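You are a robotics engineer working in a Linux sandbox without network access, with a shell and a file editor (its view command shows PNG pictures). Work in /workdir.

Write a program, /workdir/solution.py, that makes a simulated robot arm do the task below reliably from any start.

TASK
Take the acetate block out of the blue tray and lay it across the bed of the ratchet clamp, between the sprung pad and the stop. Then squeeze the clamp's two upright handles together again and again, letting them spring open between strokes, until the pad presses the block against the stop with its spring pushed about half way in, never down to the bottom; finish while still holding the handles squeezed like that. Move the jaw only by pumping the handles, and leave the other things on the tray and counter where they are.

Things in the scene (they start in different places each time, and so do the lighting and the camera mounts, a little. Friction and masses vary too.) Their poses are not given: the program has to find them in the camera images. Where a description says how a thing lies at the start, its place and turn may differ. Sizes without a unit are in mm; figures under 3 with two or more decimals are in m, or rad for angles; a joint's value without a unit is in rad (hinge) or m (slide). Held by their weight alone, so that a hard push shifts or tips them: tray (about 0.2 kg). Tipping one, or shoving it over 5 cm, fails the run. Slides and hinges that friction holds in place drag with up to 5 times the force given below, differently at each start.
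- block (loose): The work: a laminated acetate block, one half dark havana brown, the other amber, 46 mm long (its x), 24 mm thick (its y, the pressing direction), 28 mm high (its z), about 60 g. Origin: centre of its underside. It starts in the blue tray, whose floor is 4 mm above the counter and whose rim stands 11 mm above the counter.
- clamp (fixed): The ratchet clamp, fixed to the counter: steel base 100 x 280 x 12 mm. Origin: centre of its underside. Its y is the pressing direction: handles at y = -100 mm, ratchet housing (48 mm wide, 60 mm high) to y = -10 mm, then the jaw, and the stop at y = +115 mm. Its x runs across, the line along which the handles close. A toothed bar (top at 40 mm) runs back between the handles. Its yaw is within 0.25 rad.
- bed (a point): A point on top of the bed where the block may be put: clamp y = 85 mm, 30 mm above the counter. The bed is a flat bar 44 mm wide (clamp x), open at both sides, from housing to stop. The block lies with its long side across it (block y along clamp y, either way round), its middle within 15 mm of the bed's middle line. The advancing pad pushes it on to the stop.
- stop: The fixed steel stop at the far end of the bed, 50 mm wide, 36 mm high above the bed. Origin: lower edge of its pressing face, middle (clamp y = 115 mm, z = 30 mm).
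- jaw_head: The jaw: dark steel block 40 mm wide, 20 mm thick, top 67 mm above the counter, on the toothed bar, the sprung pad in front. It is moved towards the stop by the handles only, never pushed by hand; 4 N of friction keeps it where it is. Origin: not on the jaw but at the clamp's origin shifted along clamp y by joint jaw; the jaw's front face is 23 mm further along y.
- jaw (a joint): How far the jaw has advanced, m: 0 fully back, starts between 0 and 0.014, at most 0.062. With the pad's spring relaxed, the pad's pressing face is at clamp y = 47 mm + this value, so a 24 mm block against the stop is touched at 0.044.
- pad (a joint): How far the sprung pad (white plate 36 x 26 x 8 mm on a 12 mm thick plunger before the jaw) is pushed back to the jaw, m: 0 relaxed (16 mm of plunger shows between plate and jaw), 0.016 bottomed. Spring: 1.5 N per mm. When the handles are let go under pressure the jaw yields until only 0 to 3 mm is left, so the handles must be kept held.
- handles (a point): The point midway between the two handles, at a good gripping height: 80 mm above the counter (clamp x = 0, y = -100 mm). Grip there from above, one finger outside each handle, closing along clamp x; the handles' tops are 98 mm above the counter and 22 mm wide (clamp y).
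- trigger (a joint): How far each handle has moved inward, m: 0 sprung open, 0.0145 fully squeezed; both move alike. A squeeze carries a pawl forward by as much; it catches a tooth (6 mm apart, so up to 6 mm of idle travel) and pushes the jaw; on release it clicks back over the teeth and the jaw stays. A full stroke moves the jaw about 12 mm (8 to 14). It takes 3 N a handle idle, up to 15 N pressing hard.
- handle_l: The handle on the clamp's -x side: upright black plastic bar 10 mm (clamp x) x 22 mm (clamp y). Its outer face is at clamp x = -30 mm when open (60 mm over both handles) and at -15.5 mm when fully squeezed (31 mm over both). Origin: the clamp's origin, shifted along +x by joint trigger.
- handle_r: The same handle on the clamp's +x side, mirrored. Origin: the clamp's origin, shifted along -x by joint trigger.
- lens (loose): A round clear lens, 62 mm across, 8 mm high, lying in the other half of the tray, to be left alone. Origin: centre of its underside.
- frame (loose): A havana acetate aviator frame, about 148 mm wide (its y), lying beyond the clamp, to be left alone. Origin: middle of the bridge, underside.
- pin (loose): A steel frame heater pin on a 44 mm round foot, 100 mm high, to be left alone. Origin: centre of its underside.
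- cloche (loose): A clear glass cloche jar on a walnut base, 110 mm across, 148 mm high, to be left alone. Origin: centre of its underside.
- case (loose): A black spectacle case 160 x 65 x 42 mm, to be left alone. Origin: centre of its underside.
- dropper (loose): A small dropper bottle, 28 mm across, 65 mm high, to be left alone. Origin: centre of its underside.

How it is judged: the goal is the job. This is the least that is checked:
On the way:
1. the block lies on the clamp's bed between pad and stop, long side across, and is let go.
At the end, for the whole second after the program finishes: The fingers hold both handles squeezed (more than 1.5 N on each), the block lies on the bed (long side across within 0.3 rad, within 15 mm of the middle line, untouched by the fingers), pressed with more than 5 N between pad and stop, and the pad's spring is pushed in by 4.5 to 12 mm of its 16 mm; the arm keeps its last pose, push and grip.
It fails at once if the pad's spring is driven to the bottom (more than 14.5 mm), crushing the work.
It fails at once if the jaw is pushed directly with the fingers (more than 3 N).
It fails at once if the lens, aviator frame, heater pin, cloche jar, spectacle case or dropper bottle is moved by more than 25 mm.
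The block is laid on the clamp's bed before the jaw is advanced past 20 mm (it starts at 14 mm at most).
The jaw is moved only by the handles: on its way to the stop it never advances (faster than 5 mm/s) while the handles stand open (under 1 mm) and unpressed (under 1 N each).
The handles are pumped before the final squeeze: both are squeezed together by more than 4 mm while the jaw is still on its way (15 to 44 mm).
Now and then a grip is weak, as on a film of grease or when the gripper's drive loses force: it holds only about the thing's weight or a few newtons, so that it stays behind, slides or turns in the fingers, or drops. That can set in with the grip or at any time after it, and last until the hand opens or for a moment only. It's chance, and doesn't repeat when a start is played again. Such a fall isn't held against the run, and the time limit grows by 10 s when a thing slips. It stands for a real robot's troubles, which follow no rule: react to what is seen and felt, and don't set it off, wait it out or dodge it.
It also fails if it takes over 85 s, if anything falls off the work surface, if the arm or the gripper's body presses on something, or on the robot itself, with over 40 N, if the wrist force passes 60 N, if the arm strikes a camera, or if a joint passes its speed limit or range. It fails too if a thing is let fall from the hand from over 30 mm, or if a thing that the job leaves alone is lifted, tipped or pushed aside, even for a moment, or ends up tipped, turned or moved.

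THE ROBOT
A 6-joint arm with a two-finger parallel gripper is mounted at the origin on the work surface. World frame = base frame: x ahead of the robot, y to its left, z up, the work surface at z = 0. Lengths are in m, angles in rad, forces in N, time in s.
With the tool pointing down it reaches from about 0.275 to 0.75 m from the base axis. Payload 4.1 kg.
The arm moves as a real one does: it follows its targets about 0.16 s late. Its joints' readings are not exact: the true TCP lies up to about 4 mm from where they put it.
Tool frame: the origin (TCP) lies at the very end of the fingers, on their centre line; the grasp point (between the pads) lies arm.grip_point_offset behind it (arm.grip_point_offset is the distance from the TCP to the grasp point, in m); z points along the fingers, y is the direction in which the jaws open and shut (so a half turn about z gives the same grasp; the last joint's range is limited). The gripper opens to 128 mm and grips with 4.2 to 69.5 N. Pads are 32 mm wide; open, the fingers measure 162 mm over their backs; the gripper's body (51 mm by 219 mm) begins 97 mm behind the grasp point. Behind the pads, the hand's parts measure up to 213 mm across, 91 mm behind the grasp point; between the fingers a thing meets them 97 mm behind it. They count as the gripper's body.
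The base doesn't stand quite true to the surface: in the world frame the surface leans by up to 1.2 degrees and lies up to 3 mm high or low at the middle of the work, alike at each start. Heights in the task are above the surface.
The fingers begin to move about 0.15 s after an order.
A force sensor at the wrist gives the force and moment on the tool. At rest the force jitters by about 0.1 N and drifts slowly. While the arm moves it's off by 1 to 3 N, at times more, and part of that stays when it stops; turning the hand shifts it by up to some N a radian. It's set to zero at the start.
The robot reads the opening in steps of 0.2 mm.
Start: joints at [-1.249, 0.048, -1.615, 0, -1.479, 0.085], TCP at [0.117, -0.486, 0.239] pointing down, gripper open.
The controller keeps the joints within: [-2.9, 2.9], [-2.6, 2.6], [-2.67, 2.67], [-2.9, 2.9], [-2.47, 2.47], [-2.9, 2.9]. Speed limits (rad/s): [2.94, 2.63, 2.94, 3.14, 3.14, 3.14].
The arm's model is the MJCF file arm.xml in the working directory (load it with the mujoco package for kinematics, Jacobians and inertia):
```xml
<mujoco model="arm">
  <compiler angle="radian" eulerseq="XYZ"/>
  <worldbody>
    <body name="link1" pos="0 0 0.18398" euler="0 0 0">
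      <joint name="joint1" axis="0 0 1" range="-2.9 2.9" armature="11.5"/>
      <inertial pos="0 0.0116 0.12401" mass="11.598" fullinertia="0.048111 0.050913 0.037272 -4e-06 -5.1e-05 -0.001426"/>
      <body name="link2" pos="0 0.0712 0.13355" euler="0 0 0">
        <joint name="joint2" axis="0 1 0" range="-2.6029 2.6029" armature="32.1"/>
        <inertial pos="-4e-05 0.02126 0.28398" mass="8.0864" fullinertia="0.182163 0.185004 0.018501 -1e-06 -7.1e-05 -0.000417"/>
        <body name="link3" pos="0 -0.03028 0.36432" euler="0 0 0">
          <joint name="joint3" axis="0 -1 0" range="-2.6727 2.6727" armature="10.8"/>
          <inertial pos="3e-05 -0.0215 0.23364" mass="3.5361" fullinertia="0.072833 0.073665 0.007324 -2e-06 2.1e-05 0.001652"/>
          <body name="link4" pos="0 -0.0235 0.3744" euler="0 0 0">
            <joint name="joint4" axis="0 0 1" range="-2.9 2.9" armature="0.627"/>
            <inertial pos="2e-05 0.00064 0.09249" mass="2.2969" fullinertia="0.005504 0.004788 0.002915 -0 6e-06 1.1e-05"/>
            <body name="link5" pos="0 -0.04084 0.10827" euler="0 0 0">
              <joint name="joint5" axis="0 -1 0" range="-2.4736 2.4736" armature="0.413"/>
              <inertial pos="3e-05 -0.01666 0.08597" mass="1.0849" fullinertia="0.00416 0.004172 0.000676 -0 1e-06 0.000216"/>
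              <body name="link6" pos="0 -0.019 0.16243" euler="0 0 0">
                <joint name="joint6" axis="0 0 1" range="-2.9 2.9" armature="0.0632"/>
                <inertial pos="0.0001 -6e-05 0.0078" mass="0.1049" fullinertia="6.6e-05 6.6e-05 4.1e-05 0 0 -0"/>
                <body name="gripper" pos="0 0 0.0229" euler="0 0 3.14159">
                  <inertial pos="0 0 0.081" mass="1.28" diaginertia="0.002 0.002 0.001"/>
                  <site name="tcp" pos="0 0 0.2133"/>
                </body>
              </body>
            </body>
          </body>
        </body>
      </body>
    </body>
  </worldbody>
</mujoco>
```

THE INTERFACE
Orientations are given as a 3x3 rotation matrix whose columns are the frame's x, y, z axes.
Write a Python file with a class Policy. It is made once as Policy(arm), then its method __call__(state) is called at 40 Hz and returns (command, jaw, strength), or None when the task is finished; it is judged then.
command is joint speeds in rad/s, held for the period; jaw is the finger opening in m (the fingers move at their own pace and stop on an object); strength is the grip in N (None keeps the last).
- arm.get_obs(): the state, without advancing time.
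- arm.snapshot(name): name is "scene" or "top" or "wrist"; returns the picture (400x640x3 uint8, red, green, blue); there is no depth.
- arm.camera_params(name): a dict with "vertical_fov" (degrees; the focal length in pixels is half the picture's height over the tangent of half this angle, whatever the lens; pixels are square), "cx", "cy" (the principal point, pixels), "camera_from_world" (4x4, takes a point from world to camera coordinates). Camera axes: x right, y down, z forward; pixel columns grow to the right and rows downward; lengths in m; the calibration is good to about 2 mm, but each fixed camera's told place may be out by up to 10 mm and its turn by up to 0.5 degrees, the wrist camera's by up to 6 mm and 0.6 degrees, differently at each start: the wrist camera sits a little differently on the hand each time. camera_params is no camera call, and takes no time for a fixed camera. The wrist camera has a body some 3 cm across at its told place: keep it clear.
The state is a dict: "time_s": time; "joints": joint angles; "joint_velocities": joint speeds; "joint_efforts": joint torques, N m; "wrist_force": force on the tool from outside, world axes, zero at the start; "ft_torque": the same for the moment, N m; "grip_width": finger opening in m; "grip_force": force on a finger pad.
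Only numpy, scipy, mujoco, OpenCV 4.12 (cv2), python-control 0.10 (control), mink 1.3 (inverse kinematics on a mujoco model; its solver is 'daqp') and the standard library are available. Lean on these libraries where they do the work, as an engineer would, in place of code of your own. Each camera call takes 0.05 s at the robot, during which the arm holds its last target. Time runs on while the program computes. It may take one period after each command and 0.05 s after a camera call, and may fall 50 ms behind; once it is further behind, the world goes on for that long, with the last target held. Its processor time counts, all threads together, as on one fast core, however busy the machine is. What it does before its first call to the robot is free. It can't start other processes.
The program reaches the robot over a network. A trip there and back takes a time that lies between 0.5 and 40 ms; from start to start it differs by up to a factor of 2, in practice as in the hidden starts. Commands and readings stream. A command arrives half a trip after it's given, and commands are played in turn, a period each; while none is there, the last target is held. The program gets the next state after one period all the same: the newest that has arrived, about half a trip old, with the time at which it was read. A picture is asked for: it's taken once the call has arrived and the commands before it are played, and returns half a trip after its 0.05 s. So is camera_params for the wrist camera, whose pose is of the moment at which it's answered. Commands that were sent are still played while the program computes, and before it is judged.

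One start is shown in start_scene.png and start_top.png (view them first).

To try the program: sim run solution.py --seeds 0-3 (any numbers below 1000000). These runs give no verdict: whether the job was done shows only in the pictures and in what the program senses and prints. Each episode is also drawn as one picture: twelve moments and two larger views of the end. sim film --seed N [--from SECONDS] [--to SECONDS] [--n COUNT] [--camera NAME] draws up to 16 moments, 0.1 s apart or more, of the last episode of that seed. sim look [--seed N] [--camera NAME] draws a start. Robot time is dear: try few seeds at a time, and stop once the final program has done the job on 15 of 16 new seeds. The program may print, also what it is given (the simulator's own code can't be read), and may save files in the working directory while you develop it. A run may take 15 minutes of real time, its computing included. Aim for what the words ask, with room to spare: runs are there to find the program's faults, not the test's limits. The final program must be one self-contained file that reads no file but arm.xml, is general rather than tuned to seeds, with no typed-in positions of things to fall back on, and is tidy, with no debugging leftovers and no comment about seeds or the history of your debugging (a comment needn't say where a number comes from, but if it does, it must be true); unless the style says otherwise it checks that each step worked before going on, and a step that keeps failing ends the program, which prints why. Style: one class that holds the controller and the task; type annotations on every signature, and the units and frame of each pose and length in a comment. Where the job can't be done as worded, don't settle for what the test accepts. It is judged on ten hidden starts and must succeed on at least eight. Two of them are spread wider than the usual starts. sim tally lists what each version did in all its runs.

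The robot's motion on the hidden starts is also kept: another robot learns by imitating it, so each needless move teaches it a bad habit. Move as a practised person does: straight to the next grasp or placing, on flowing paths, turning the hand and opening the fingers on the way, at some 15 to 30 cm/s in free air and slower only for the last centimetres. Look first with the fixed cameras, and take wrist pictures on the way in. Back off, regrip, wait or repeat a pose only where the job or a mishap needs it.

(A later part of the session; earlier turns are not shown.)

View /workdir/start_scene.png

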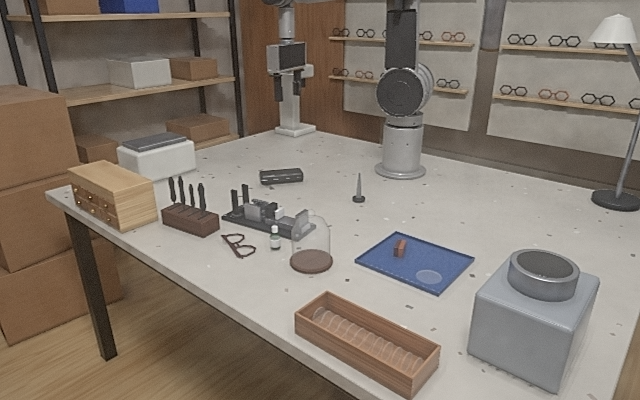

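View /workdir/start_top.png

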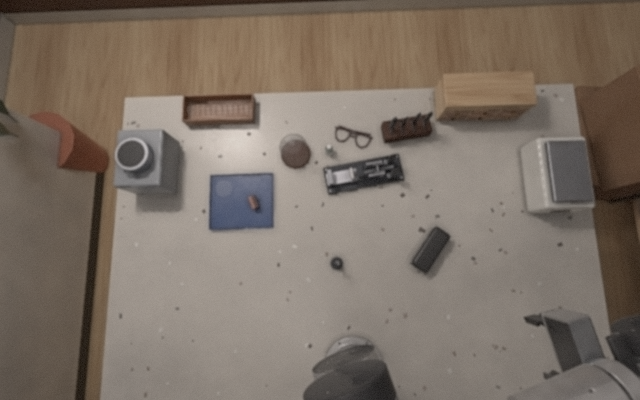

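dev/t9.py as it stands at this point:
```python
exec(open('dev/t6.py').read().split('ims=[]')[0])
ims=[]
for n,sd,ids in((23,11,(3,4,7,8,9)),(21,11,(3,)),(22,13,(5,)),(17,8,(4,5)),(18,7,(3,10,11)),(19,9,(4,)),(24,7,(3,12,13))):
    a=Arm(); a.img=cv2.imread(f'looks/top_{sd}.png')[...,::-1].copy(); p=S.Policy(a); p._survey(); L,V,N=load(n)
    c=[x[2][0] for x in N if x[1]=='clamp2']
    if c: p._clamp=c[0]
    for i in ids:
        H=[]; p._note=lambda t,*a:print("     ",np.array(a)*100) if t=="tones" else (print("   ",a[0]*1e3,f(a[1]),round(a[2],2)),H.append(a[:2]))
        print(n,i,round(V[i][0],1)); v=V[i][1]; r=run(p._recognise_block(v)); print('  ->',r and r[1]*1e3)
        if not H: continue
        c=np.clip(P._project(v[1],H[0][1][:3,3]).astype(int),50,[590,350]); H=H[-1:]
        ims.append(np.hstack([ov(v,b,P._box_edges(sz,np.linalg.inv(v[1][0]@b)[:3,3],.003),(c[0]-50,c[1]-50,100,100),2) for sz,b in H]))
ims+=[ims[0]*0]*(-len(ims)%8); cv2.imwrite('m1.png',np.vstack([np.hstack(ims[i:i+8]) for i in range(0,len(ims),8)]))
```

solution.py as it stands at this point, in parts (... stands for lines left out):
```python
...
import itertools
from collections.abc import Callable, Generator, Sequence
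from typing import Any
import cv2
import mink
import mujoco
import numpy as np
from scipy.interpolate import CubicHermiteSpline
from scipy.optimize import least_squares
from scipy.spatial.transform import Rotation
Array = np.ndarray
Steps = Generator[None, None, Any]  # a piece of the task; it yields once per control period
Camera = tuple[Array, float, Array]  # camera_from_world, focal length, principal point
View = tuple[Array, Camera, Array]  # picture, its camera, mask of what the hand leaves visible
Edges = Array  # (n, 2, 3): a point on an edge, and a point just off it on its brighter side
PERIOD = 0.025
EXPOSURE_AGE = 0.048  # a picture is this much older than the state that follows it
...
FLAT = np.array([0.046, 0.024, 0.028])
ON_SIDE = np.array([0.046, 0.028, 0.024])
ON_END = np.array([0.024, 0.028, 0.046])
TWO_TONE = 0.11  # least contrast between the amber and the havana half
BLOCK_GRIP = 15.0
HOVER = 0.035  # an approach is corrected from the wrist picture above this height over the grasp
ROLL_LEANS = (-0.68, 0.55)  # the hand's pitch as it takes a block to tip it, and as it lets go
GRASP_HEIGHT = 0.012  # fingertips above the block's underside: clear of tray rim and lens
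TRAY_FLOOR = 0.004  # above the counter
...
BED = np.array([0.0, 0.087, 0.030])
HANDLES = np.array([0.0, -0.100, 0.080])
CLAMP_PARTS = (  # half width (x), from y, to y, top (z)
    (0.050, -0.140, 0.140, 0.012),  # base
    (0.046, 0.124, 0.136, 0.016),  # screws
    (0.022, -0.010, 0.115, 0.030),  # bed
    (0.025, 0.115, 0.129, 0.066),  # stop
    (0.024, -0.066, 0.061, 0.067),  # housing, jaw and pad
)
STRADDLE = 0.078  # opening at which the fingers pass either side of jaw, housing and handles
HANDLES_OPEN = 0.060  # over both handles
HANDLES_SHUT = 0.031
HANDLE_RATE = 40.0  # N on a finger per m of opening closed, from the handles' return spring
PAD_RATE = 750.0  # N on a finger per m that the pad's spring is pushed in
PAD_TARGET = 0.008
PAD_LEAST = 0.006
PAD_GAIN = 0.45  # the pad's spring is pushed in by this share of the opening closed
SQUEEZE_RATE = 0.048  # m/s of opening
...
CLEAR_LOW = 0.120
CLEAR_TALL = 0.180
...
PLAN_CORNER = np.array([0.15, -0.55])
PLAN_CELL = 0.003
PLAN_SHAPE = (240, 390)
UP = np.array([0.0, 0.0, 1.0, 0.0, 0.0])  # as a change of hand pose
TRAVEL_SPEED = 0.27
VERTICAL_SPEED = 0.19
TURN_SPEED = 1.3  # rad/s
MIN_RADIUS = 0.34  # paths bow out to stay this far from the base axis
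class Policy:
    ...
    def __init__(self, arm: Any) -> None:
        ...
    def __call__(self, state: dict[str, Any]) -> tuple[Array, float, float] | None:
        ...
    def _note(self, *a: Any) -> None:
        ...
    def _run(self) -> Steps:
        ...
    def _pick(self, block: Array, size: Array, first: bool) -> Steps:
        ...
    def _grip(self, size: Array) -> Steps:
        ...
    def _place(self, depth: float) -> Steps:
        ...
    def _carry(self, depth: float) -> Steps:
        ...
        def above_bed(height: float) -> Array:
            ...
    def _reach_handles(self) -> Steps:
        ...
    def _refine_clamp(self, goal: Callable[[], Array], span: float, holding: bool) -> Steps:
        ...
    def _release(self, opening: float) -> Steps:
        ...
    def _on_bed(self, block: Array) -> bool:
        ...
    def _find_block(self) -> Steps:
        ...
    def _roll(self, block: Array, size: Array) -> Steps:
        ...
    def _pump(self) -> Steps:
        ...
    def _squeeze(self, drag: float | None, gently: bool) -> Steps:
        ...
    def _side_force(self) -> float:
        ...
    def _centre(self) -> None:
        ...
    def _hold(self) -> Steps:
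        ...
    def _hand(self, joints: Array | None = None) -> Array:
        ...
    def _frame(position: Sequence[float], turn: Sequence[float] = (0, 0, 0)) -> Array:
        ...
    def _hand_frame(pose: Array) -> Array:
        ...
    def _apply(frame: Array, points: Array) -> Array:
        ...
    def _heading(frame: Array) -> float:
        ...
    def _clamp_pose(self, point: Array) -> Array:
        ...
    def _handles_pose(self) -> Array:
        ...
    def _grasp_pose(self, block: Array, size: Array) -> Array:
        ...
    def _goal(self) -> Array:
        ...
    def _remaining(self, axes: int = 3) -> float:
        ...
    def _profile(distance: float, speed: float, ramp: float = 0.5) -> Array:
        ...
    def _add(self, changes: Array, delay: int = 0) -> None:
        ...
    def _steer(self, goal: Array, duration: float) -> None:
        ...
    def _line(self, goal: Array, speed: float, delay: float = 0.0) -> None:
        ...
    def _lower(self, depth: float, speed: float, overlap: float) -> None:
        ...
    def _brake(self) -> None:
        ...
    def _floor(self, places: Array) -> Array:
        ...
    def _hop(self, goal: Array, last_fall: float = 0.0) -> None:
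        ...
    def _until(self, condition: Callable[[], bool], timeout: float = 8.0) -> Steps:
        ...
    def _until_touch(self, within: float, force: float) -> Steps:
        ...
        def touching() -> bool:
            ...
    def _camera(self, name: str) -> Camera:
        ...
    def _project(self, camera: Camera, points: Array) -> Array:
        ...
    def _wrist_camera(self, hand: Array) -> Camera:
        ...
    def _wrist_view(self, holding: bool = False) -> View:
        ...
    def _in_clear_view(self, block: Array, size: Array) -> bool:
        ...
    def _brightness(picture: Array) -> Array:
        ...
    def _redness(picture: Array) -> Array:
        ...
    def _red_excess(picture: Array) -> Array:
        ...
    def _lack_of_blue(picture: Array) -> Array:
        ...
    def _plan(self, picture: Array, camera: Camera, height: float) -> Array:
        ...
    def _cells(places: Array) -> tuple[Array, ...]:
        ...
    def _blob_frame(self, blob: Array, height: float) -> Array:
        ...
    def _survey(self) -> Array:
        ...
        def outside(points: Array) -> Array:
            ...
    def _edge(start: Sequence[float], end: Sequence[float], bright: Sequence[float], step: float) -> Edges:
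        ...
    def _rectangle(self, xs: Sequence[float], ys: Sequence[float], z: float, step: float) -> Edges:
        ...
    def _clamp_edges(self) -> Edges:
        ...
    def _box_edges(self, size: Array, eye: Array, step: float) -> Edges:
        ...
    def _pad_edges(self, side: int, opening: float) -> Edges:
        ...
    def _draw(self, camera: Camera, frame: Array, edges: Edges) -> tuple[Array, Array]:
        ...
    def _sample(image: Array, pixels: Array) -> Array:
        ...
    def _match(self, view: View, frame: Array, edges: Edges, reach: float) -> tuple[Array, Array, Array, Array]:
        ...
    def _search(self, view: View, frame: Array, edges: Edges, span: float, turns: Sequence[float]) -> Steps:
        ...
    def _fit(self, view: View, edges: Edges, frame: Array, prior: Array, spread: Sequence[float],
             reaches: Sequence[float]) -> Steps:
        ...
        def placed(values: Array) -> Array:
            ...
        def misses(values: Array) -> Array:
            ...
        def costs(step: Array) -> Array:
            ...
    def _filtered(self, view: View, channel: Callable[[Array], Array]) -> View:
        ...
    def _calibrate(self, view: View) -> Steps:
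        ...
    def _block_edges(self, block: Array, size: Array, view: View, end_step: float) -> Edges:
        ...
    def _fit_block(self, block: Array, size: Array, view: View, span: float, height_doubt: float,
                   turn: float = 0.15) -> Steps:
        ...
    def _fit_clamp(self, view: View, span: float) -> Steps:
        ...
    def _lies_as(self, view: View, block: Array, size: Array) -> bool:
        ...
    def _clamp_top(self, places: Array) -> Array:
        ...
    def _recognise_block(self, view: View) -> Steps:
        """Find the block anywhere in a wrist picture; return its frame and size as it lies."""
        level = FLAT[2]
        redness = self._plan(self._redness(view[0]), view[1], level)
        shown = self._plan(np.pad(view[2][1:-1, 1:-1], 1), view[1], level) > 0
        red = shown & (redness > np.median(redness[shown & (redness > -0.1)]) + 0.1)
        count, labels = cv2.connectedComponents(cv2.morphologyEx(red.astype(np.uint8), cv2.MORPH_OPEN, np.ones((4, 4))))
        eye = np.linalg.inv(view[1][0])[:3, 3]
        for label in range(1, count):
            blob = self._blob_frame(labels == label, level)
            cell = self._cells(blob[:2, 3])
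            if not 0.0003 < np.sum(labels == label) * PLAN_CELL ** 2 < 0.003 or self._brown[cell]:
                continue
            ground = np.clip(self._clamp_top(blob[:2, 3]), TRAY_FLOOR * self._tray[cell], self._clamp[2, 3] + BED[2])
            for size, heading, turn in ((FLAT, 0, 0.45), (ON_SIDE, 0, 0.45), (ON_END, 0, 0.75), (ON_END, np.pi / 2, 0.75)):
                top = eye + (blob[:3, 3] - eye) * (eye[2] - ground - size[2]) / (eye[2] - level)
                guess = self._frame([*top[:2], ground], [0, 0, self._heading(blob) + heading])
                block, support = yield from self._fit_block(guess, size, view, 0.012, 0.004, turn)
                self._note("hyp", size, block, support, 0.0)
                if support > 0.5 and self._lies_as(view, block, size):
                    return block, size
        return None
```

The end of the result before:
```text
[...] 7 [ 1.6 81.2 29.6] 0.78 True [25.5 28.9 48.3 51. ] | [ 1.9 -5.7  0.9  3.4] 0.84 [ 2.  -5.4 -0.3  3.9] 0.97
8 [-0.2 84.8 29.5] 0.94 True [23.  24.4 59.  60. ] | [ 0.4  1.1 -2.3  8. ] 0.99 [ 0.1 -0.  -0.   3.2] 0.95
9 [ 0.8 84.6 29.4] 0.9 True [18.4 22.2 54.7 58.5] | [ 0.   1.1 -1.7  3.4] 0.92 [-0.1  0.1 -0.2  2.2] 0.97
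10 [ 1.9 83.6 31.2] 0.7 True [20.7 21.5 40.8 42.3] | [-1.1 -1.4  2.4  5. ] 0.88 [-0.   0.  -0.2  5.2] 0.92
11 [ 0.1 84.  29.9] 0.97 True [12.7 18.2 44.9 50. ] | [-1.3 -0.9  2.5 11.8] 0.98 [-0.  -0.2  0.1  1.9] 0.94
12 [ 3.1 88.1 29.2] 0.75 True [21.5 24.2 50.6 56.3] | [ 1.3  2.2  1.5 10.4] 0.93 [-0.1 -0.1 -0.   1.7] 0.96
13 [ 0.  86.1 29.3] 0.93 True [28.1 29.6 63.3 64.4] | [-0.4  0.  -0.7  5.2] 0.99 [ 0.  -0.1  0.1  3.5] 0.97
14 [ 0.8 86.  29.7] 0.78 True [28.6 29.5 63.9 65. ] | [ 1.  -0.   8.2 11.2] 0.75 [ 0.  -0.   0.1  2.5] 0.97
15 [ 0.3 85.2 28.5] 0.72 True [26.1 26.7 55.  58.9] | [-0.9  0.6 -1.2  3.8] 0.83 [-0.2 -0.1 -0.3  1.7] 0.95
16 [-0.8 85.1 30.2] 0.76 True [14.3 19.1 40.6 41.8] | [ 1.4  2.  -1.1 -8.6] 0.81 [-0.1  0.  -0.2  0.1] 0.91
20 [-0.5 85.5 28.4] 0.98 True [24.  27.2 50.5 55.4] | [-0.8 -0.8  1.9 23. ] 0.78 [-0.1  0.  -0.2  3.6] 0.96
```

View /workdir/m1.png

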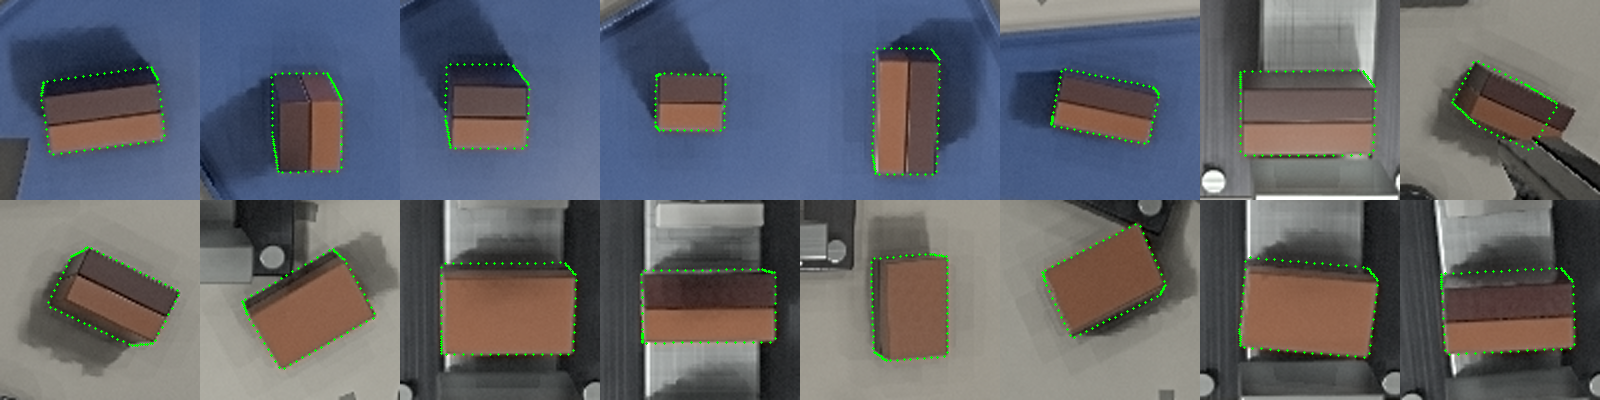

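```bash
cd /workdir; cat > dev/edit9.py <<'E'
exec(open('dev/ed.py').read())
rep('''            blob = self._blob_frame(labels == label, level)
            cell = self._cells(blob[:2, 3])
            if not 0.0003 < np.sum(labels == label) * PLAN_CELL ** 2 < 0.003 or self._brown[cell]:
                continue
''','''            patch = labels == label
            blob = self._blob_frame(patch, level)
            cell = self._cells(blob[:2, 3])
            whole = shown[cv2.dilate(patch.astype(np.uint8), None) > 0].all()
            if not whole or not 0.0003 < patch.sum() * PLAN_CELL ** 2 < 0.003 or self._brown[cell]:
                continue
''')
save()
E
python dev/edit9.py; python dev/t9.py | grep -- '->' | tr '\n' ' '; echo
mk(){ (cat solution.py dev/logger.py; echo "Log=Policy"; echo "class Policy(Log):"; sed "s/COND/$1/;s/WEAK and/$2 and/;s/DUR/$3/" dev/drop.py) > dev/rund.py; }
F='tones\|stroke.* 0.000[0-9] '
mk "'clamp1' in tags and s._hand()[2,3]<.095" 6 .15; sim run dev/rund.py --seeds 13-13 | grep -v "$F"
mk 's._hand()[2,3]>.016' 11 1.0; sim run dev/rund.py --seeds 11-11| grep -v "$F"
mk 's._remaining(2)<.22 and s._pose[2]>.13' 11 .1; sim run dev/rund.py --seeds 7-7| grep -v "$F"
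```

```text
  -> [46. 24. 28.]   -> [24. 28. 46.]   -> [24. 28. 46.]   -> [24. 28. 46.]   -> [46. 24. 28.]   -> [46. 24. 28.]   -> [46. 24. 28.]   -> None   -> [46. 24. 28.]   -> [46. 28. 24.]   -> [46. 28. 24.]   -> [46. 24. 28.]   -> [46. 28. 24.]   -> [46. 28. 24.]   -> [46. 28. 24.]   -> [46. 24. 28.] 
seed 13: ran (30.12 s)
  peaks (forces smoothed over 0.04 s; joint_speed as a share of its limit): {'wrist_N': 17.73, 'joint_speed': 0.42}
  printed:
    0.26 calib [ 2.6  1.5 -3.2 -2.2  1.5  2.2] 1.0
    3.80 block1 [ 476.2  268.7   -1.6    0.5   -0.1 3069. ] 0.89 [-0.0071 -0.0095]
    4.32 block2 [ 475.3  267.8   -2.8    1.4   -0.2 3065.1] 0.85
    5.09 gripped True 0.046 15.009
    7.03 clamp1 [ 639.2  -36.8    2.5  -16.9  -11.9 -112.2] 1.0 [0.0014 0.0007]
    7.41 DROP [0.6471 0.0504 0.094 ]
    7.56 clamp2 [ 638.8  -36.2    2.   -17.2  -12.8 -111. ] 1.0 [-0.0005  0.0005]
    7.63 lost [0.6488 0.0514 0.0802]
    8.70 hyp [0.046 0.024 0.028] [ 790.9   -4.3    2.9    0.    -0.1 1528.1] 0.32 0.0
    8.97 hyp [0.046 0.028 0.024] [ 790.9   -3.6    2.6    0.    -0.  1530.6] 0.2593 0.0
    9.35 hyp [0.024 0.028 0.046] [ 781.1    4.9    1.9    0.3   -0.2 1527.1] 0.25 0.0
    9.72 hyp [0.024 0.028 0.046] [ 783.9    5.2   -0.    -0.    -0.1 3095.8] 0.38 0.0
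    10.84 hyp [0.046 0.024 0.028] [564.7  66.9   0.7  -0.2   0.3 770.5] 0.88 0.0
    11.36 block1 [564.8  66.4   0.5  -0.4   0.6 770.5] 0.88 [ 0.0001 -0.0004]
    12.45 block2 [565.3  68.7  -1.9  -0.5   1.  784.7] 0.96
    14.03 gripped True 0.0458 15.0006
    15.21 clamp1 [ 639.3  -36.4    2.9  -19.7  -18.5 -113.1] 1.0 [ 0.0005 -0.0002]
    15.84 clamp2 [ 638.8  -36.5    1.8  -18.3  -14.4 -111.2] 1.0 [-0.0006 -0.0001]
    16.72 contact True [0.6482 0.051  0.0533] [ 0.6477  0.051   0.0535 -3.2526  0.    ]
    17.18 onbed [ 1.1 87.5 31.2  0.   0.9 10. ] 0.75
    18.45 clamp2 [ 636.9  -37.9   -0.3  -22.8  -11.9 -109.1] 0.9748 [-0.0019 -0.0014]
    19.55 stroke 8.7541 0.0 0.0309 10.8067
    22.80 WEAK
    22.82 stroke 8.7541 None 0.0446 3.7883
    24.57 stroke 8.7541 0.0 0.0314 9.5864
    25.75 stroke 8.7541 0.0011 0.0309 11.3754
    26.93 stroke 8.7541 0.0065 0.0309 14.6649
    28.40 stroke 8.7541 0.0077 0.0394 15.3393
    28.75 hold 0.0394 0.0385 15.5561 0.7472
    28.82 final [ 636.9  -37.9   -0.3  -22.8  -11.9 -109.1] 0.0385 15.5561
    data/r25_6237.pkl
seed 13 drawn, picture: /workdir/pics/film_26_13.png
1 run
seed 11: ran (25.25 s)
  peaks (forces smoothed over 0.04 s; joint_speed as a share of its limit): {'wrist_N': 11.63, 'joint_speed': 0.31}
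  printed:
    0.25 calib [ 1.3  4.8  2.3 -3.5  2.   3.1] 0.9545
    3.22 block1 [ 502.6  176.6    7.1    0.8    0.  1551.3] 0.83 [ 0.014  -0.0011]
    3.91 block2 [ 503.   175.7   -1.     0.     0.7 1533.6] 0.85
    4.73 gripped True 0.046 15.0041
    5.11 DROP [0.5014 0.1749 0.0168]
    5.33 lost [0.5032 0.1751 0.0517]
    6.33 hyp [0.046 0.024 0.028] [ 500.2  186.1    0.4   -0.2   -0.1 1526.3] 0.93 0.0
    6.52 block1 [ 500.   184.9    0.5   -0.4   -0.2 1529. ] 0.92 [-0.0002 -0.0012]
    7.33 block2 [ 500.2  185.5   -0.9   -1.1    0.1 1534. ] 0.93
    8.93 gripped True 0.046 12.8712
    10.98 clamp1 [ 473.8 -132.6   -0.5   -5.4   -4.1 -237.2] 0.6275 [-0.0053 -0.0075]
    11.62 clamp2 [ 474.2 -131.6   -3.2   -7.3   -7.6 -228.7] 1.0 [0.0004 0.001 ]
    12.32 contact True [ 0.4947 -0.0467  0.0401] [ 0.4936 -0.0465  0.0386 -3.3703  0.    ]
    12.79 onbed [ 0.8 87.4 30.6 -0.1  0.9  3.8] 0.8
    14.06 clamp2 [ 472.3 -136.2   -1.1   -8.8   -9.6 -226.3] 0.7642 [-0.0019 -0.0046]
    15.21 stroke 8.7638 0.0 0.0309 10.9741
    21.08 stroke 8.7638 0.001 0.0309 10.869
    22.06 WEAK
    22.08 stroke 8.7638 None 0.0425 3.0206
    23.53 stroke 8.7638 0.0076 0.0394 15.271
    23.88 hold 0.0394 0.0389 15.359 -0.0671
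    23.95 final [ 472.3 -136.2   -1.1   -8.8   -9.6 -226.3] 0.0389 15.3587
    data/r26_7250.pkl
seed 11 drawn, picture: /workdir/pics/film_27_11.png
1 run
seed 7: ran (35.8 s)
  peaks (forces smoothed over 0.04 s; joint_speed as a share of its limit): {'wrist_N': 20.6, 'joint_speed': 0.47}
  printed:
    0.26 calib [-1.8  1.4 -2.  -4.5 -1.6 -4.9] 1.0
    4.14 block1 [ 513.6  348.5   -0.7    0.     0.  1259.6] 0.95 [0.006  0.0007]
    4.53 block2 [ 513.8  348.8   -2.3   -0.     0.1 1261.7] 0.98
    5.43 gripped True 0.046 15.0002
    6.61 DROP [0.5417 0.2676 0.1431]
    6.83 lost [0.5569 0.2092 0.1438]
    8.52 hyp [0.046 0.024 0.028] [  546.4   127.5    -1.9    -0.3     0.1 -2812.5] 0.77 0.0
    8.74 hyp [0.046 0.028 0.024] [  545.5   128.7    -0.3    -0.5    -0.1 -2808.8] 0.7685 0.0
    9.51 block1 [  545.3   125.6    -2.7    -1.1    -1.2 -2797.9] 0.8981 [-0.0002 -0.0032]
    10.22 block2 [  544.3   128.     -4.3    -1.     -1.1 -2803.2] 0.8333
    11.82 gripped True 0.046 11.8221
    13.08 clamp1 [ 576.2  -30.9    0.7   -7.6   -9.9 -228. ] 1.0 [-0.0028 -0.0036]
    13.70 clamp2 [ 575.5  -31.3   -1.5   -8.4  -11.4 -225.8] 0.9643 [-0.0007 -0.0004]
    14.57 contact True [0.5951 0.054  0.0398] [ 0.5945  0.0539  0.0402 -3.3674  0.    ]
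    15.04 onbed [ 0.8 89.5 27.2  0.7  1.1  4.9] 0.76
    15.04 lost [0.5946 0.0538 0.0395]
    16.32 hyp [0.046 0.024 0.028] [ 595.3   55.6   26.3    1.    -0.6 2916.3] 0.78 0.0
    16.55 hyp [0.046 0.028 0.024] [ 594.9   53.8   29.9    0.6   -0.1 2915.6] 0.8704 0.0
    19.00 gripped True 0.046 14.8913
    21.62 lost [0.5944 0.051  0.0501]
    23.19 hyp [0.046 0.024 0.028] [ 593.6   50.8   28.9   -0.1    0.1 2964.4] 0.85 0.0
    24.63 clamp2 [ 573.5  -30.6   -1.5   -8.4  -12.3 -224.6] 0.949 [-0.002   0.0007]
    25.73 stroke 8.7513 0.0 0.0309 10.8818
    31.61 stroke 8.7513 0.001 0.0309 11.3616
    32.58 WEAK
    32.61 stroke 8.7513 None 0.0422 3.1026
    34.08 stroke 8.7513 0.0076 0.0394 15.2707
    34.43 hold 0.0394 0.0389 15.358 -0.5619
    34.50 final [ 573.5  -30.6   -1.5   -8.4  -12.3 -224.6] 0.0389 15.358
    data/r27_8646.pkl
seed 7 drawn, picture: /workdir/pics/film_28_7.png
1 run
```

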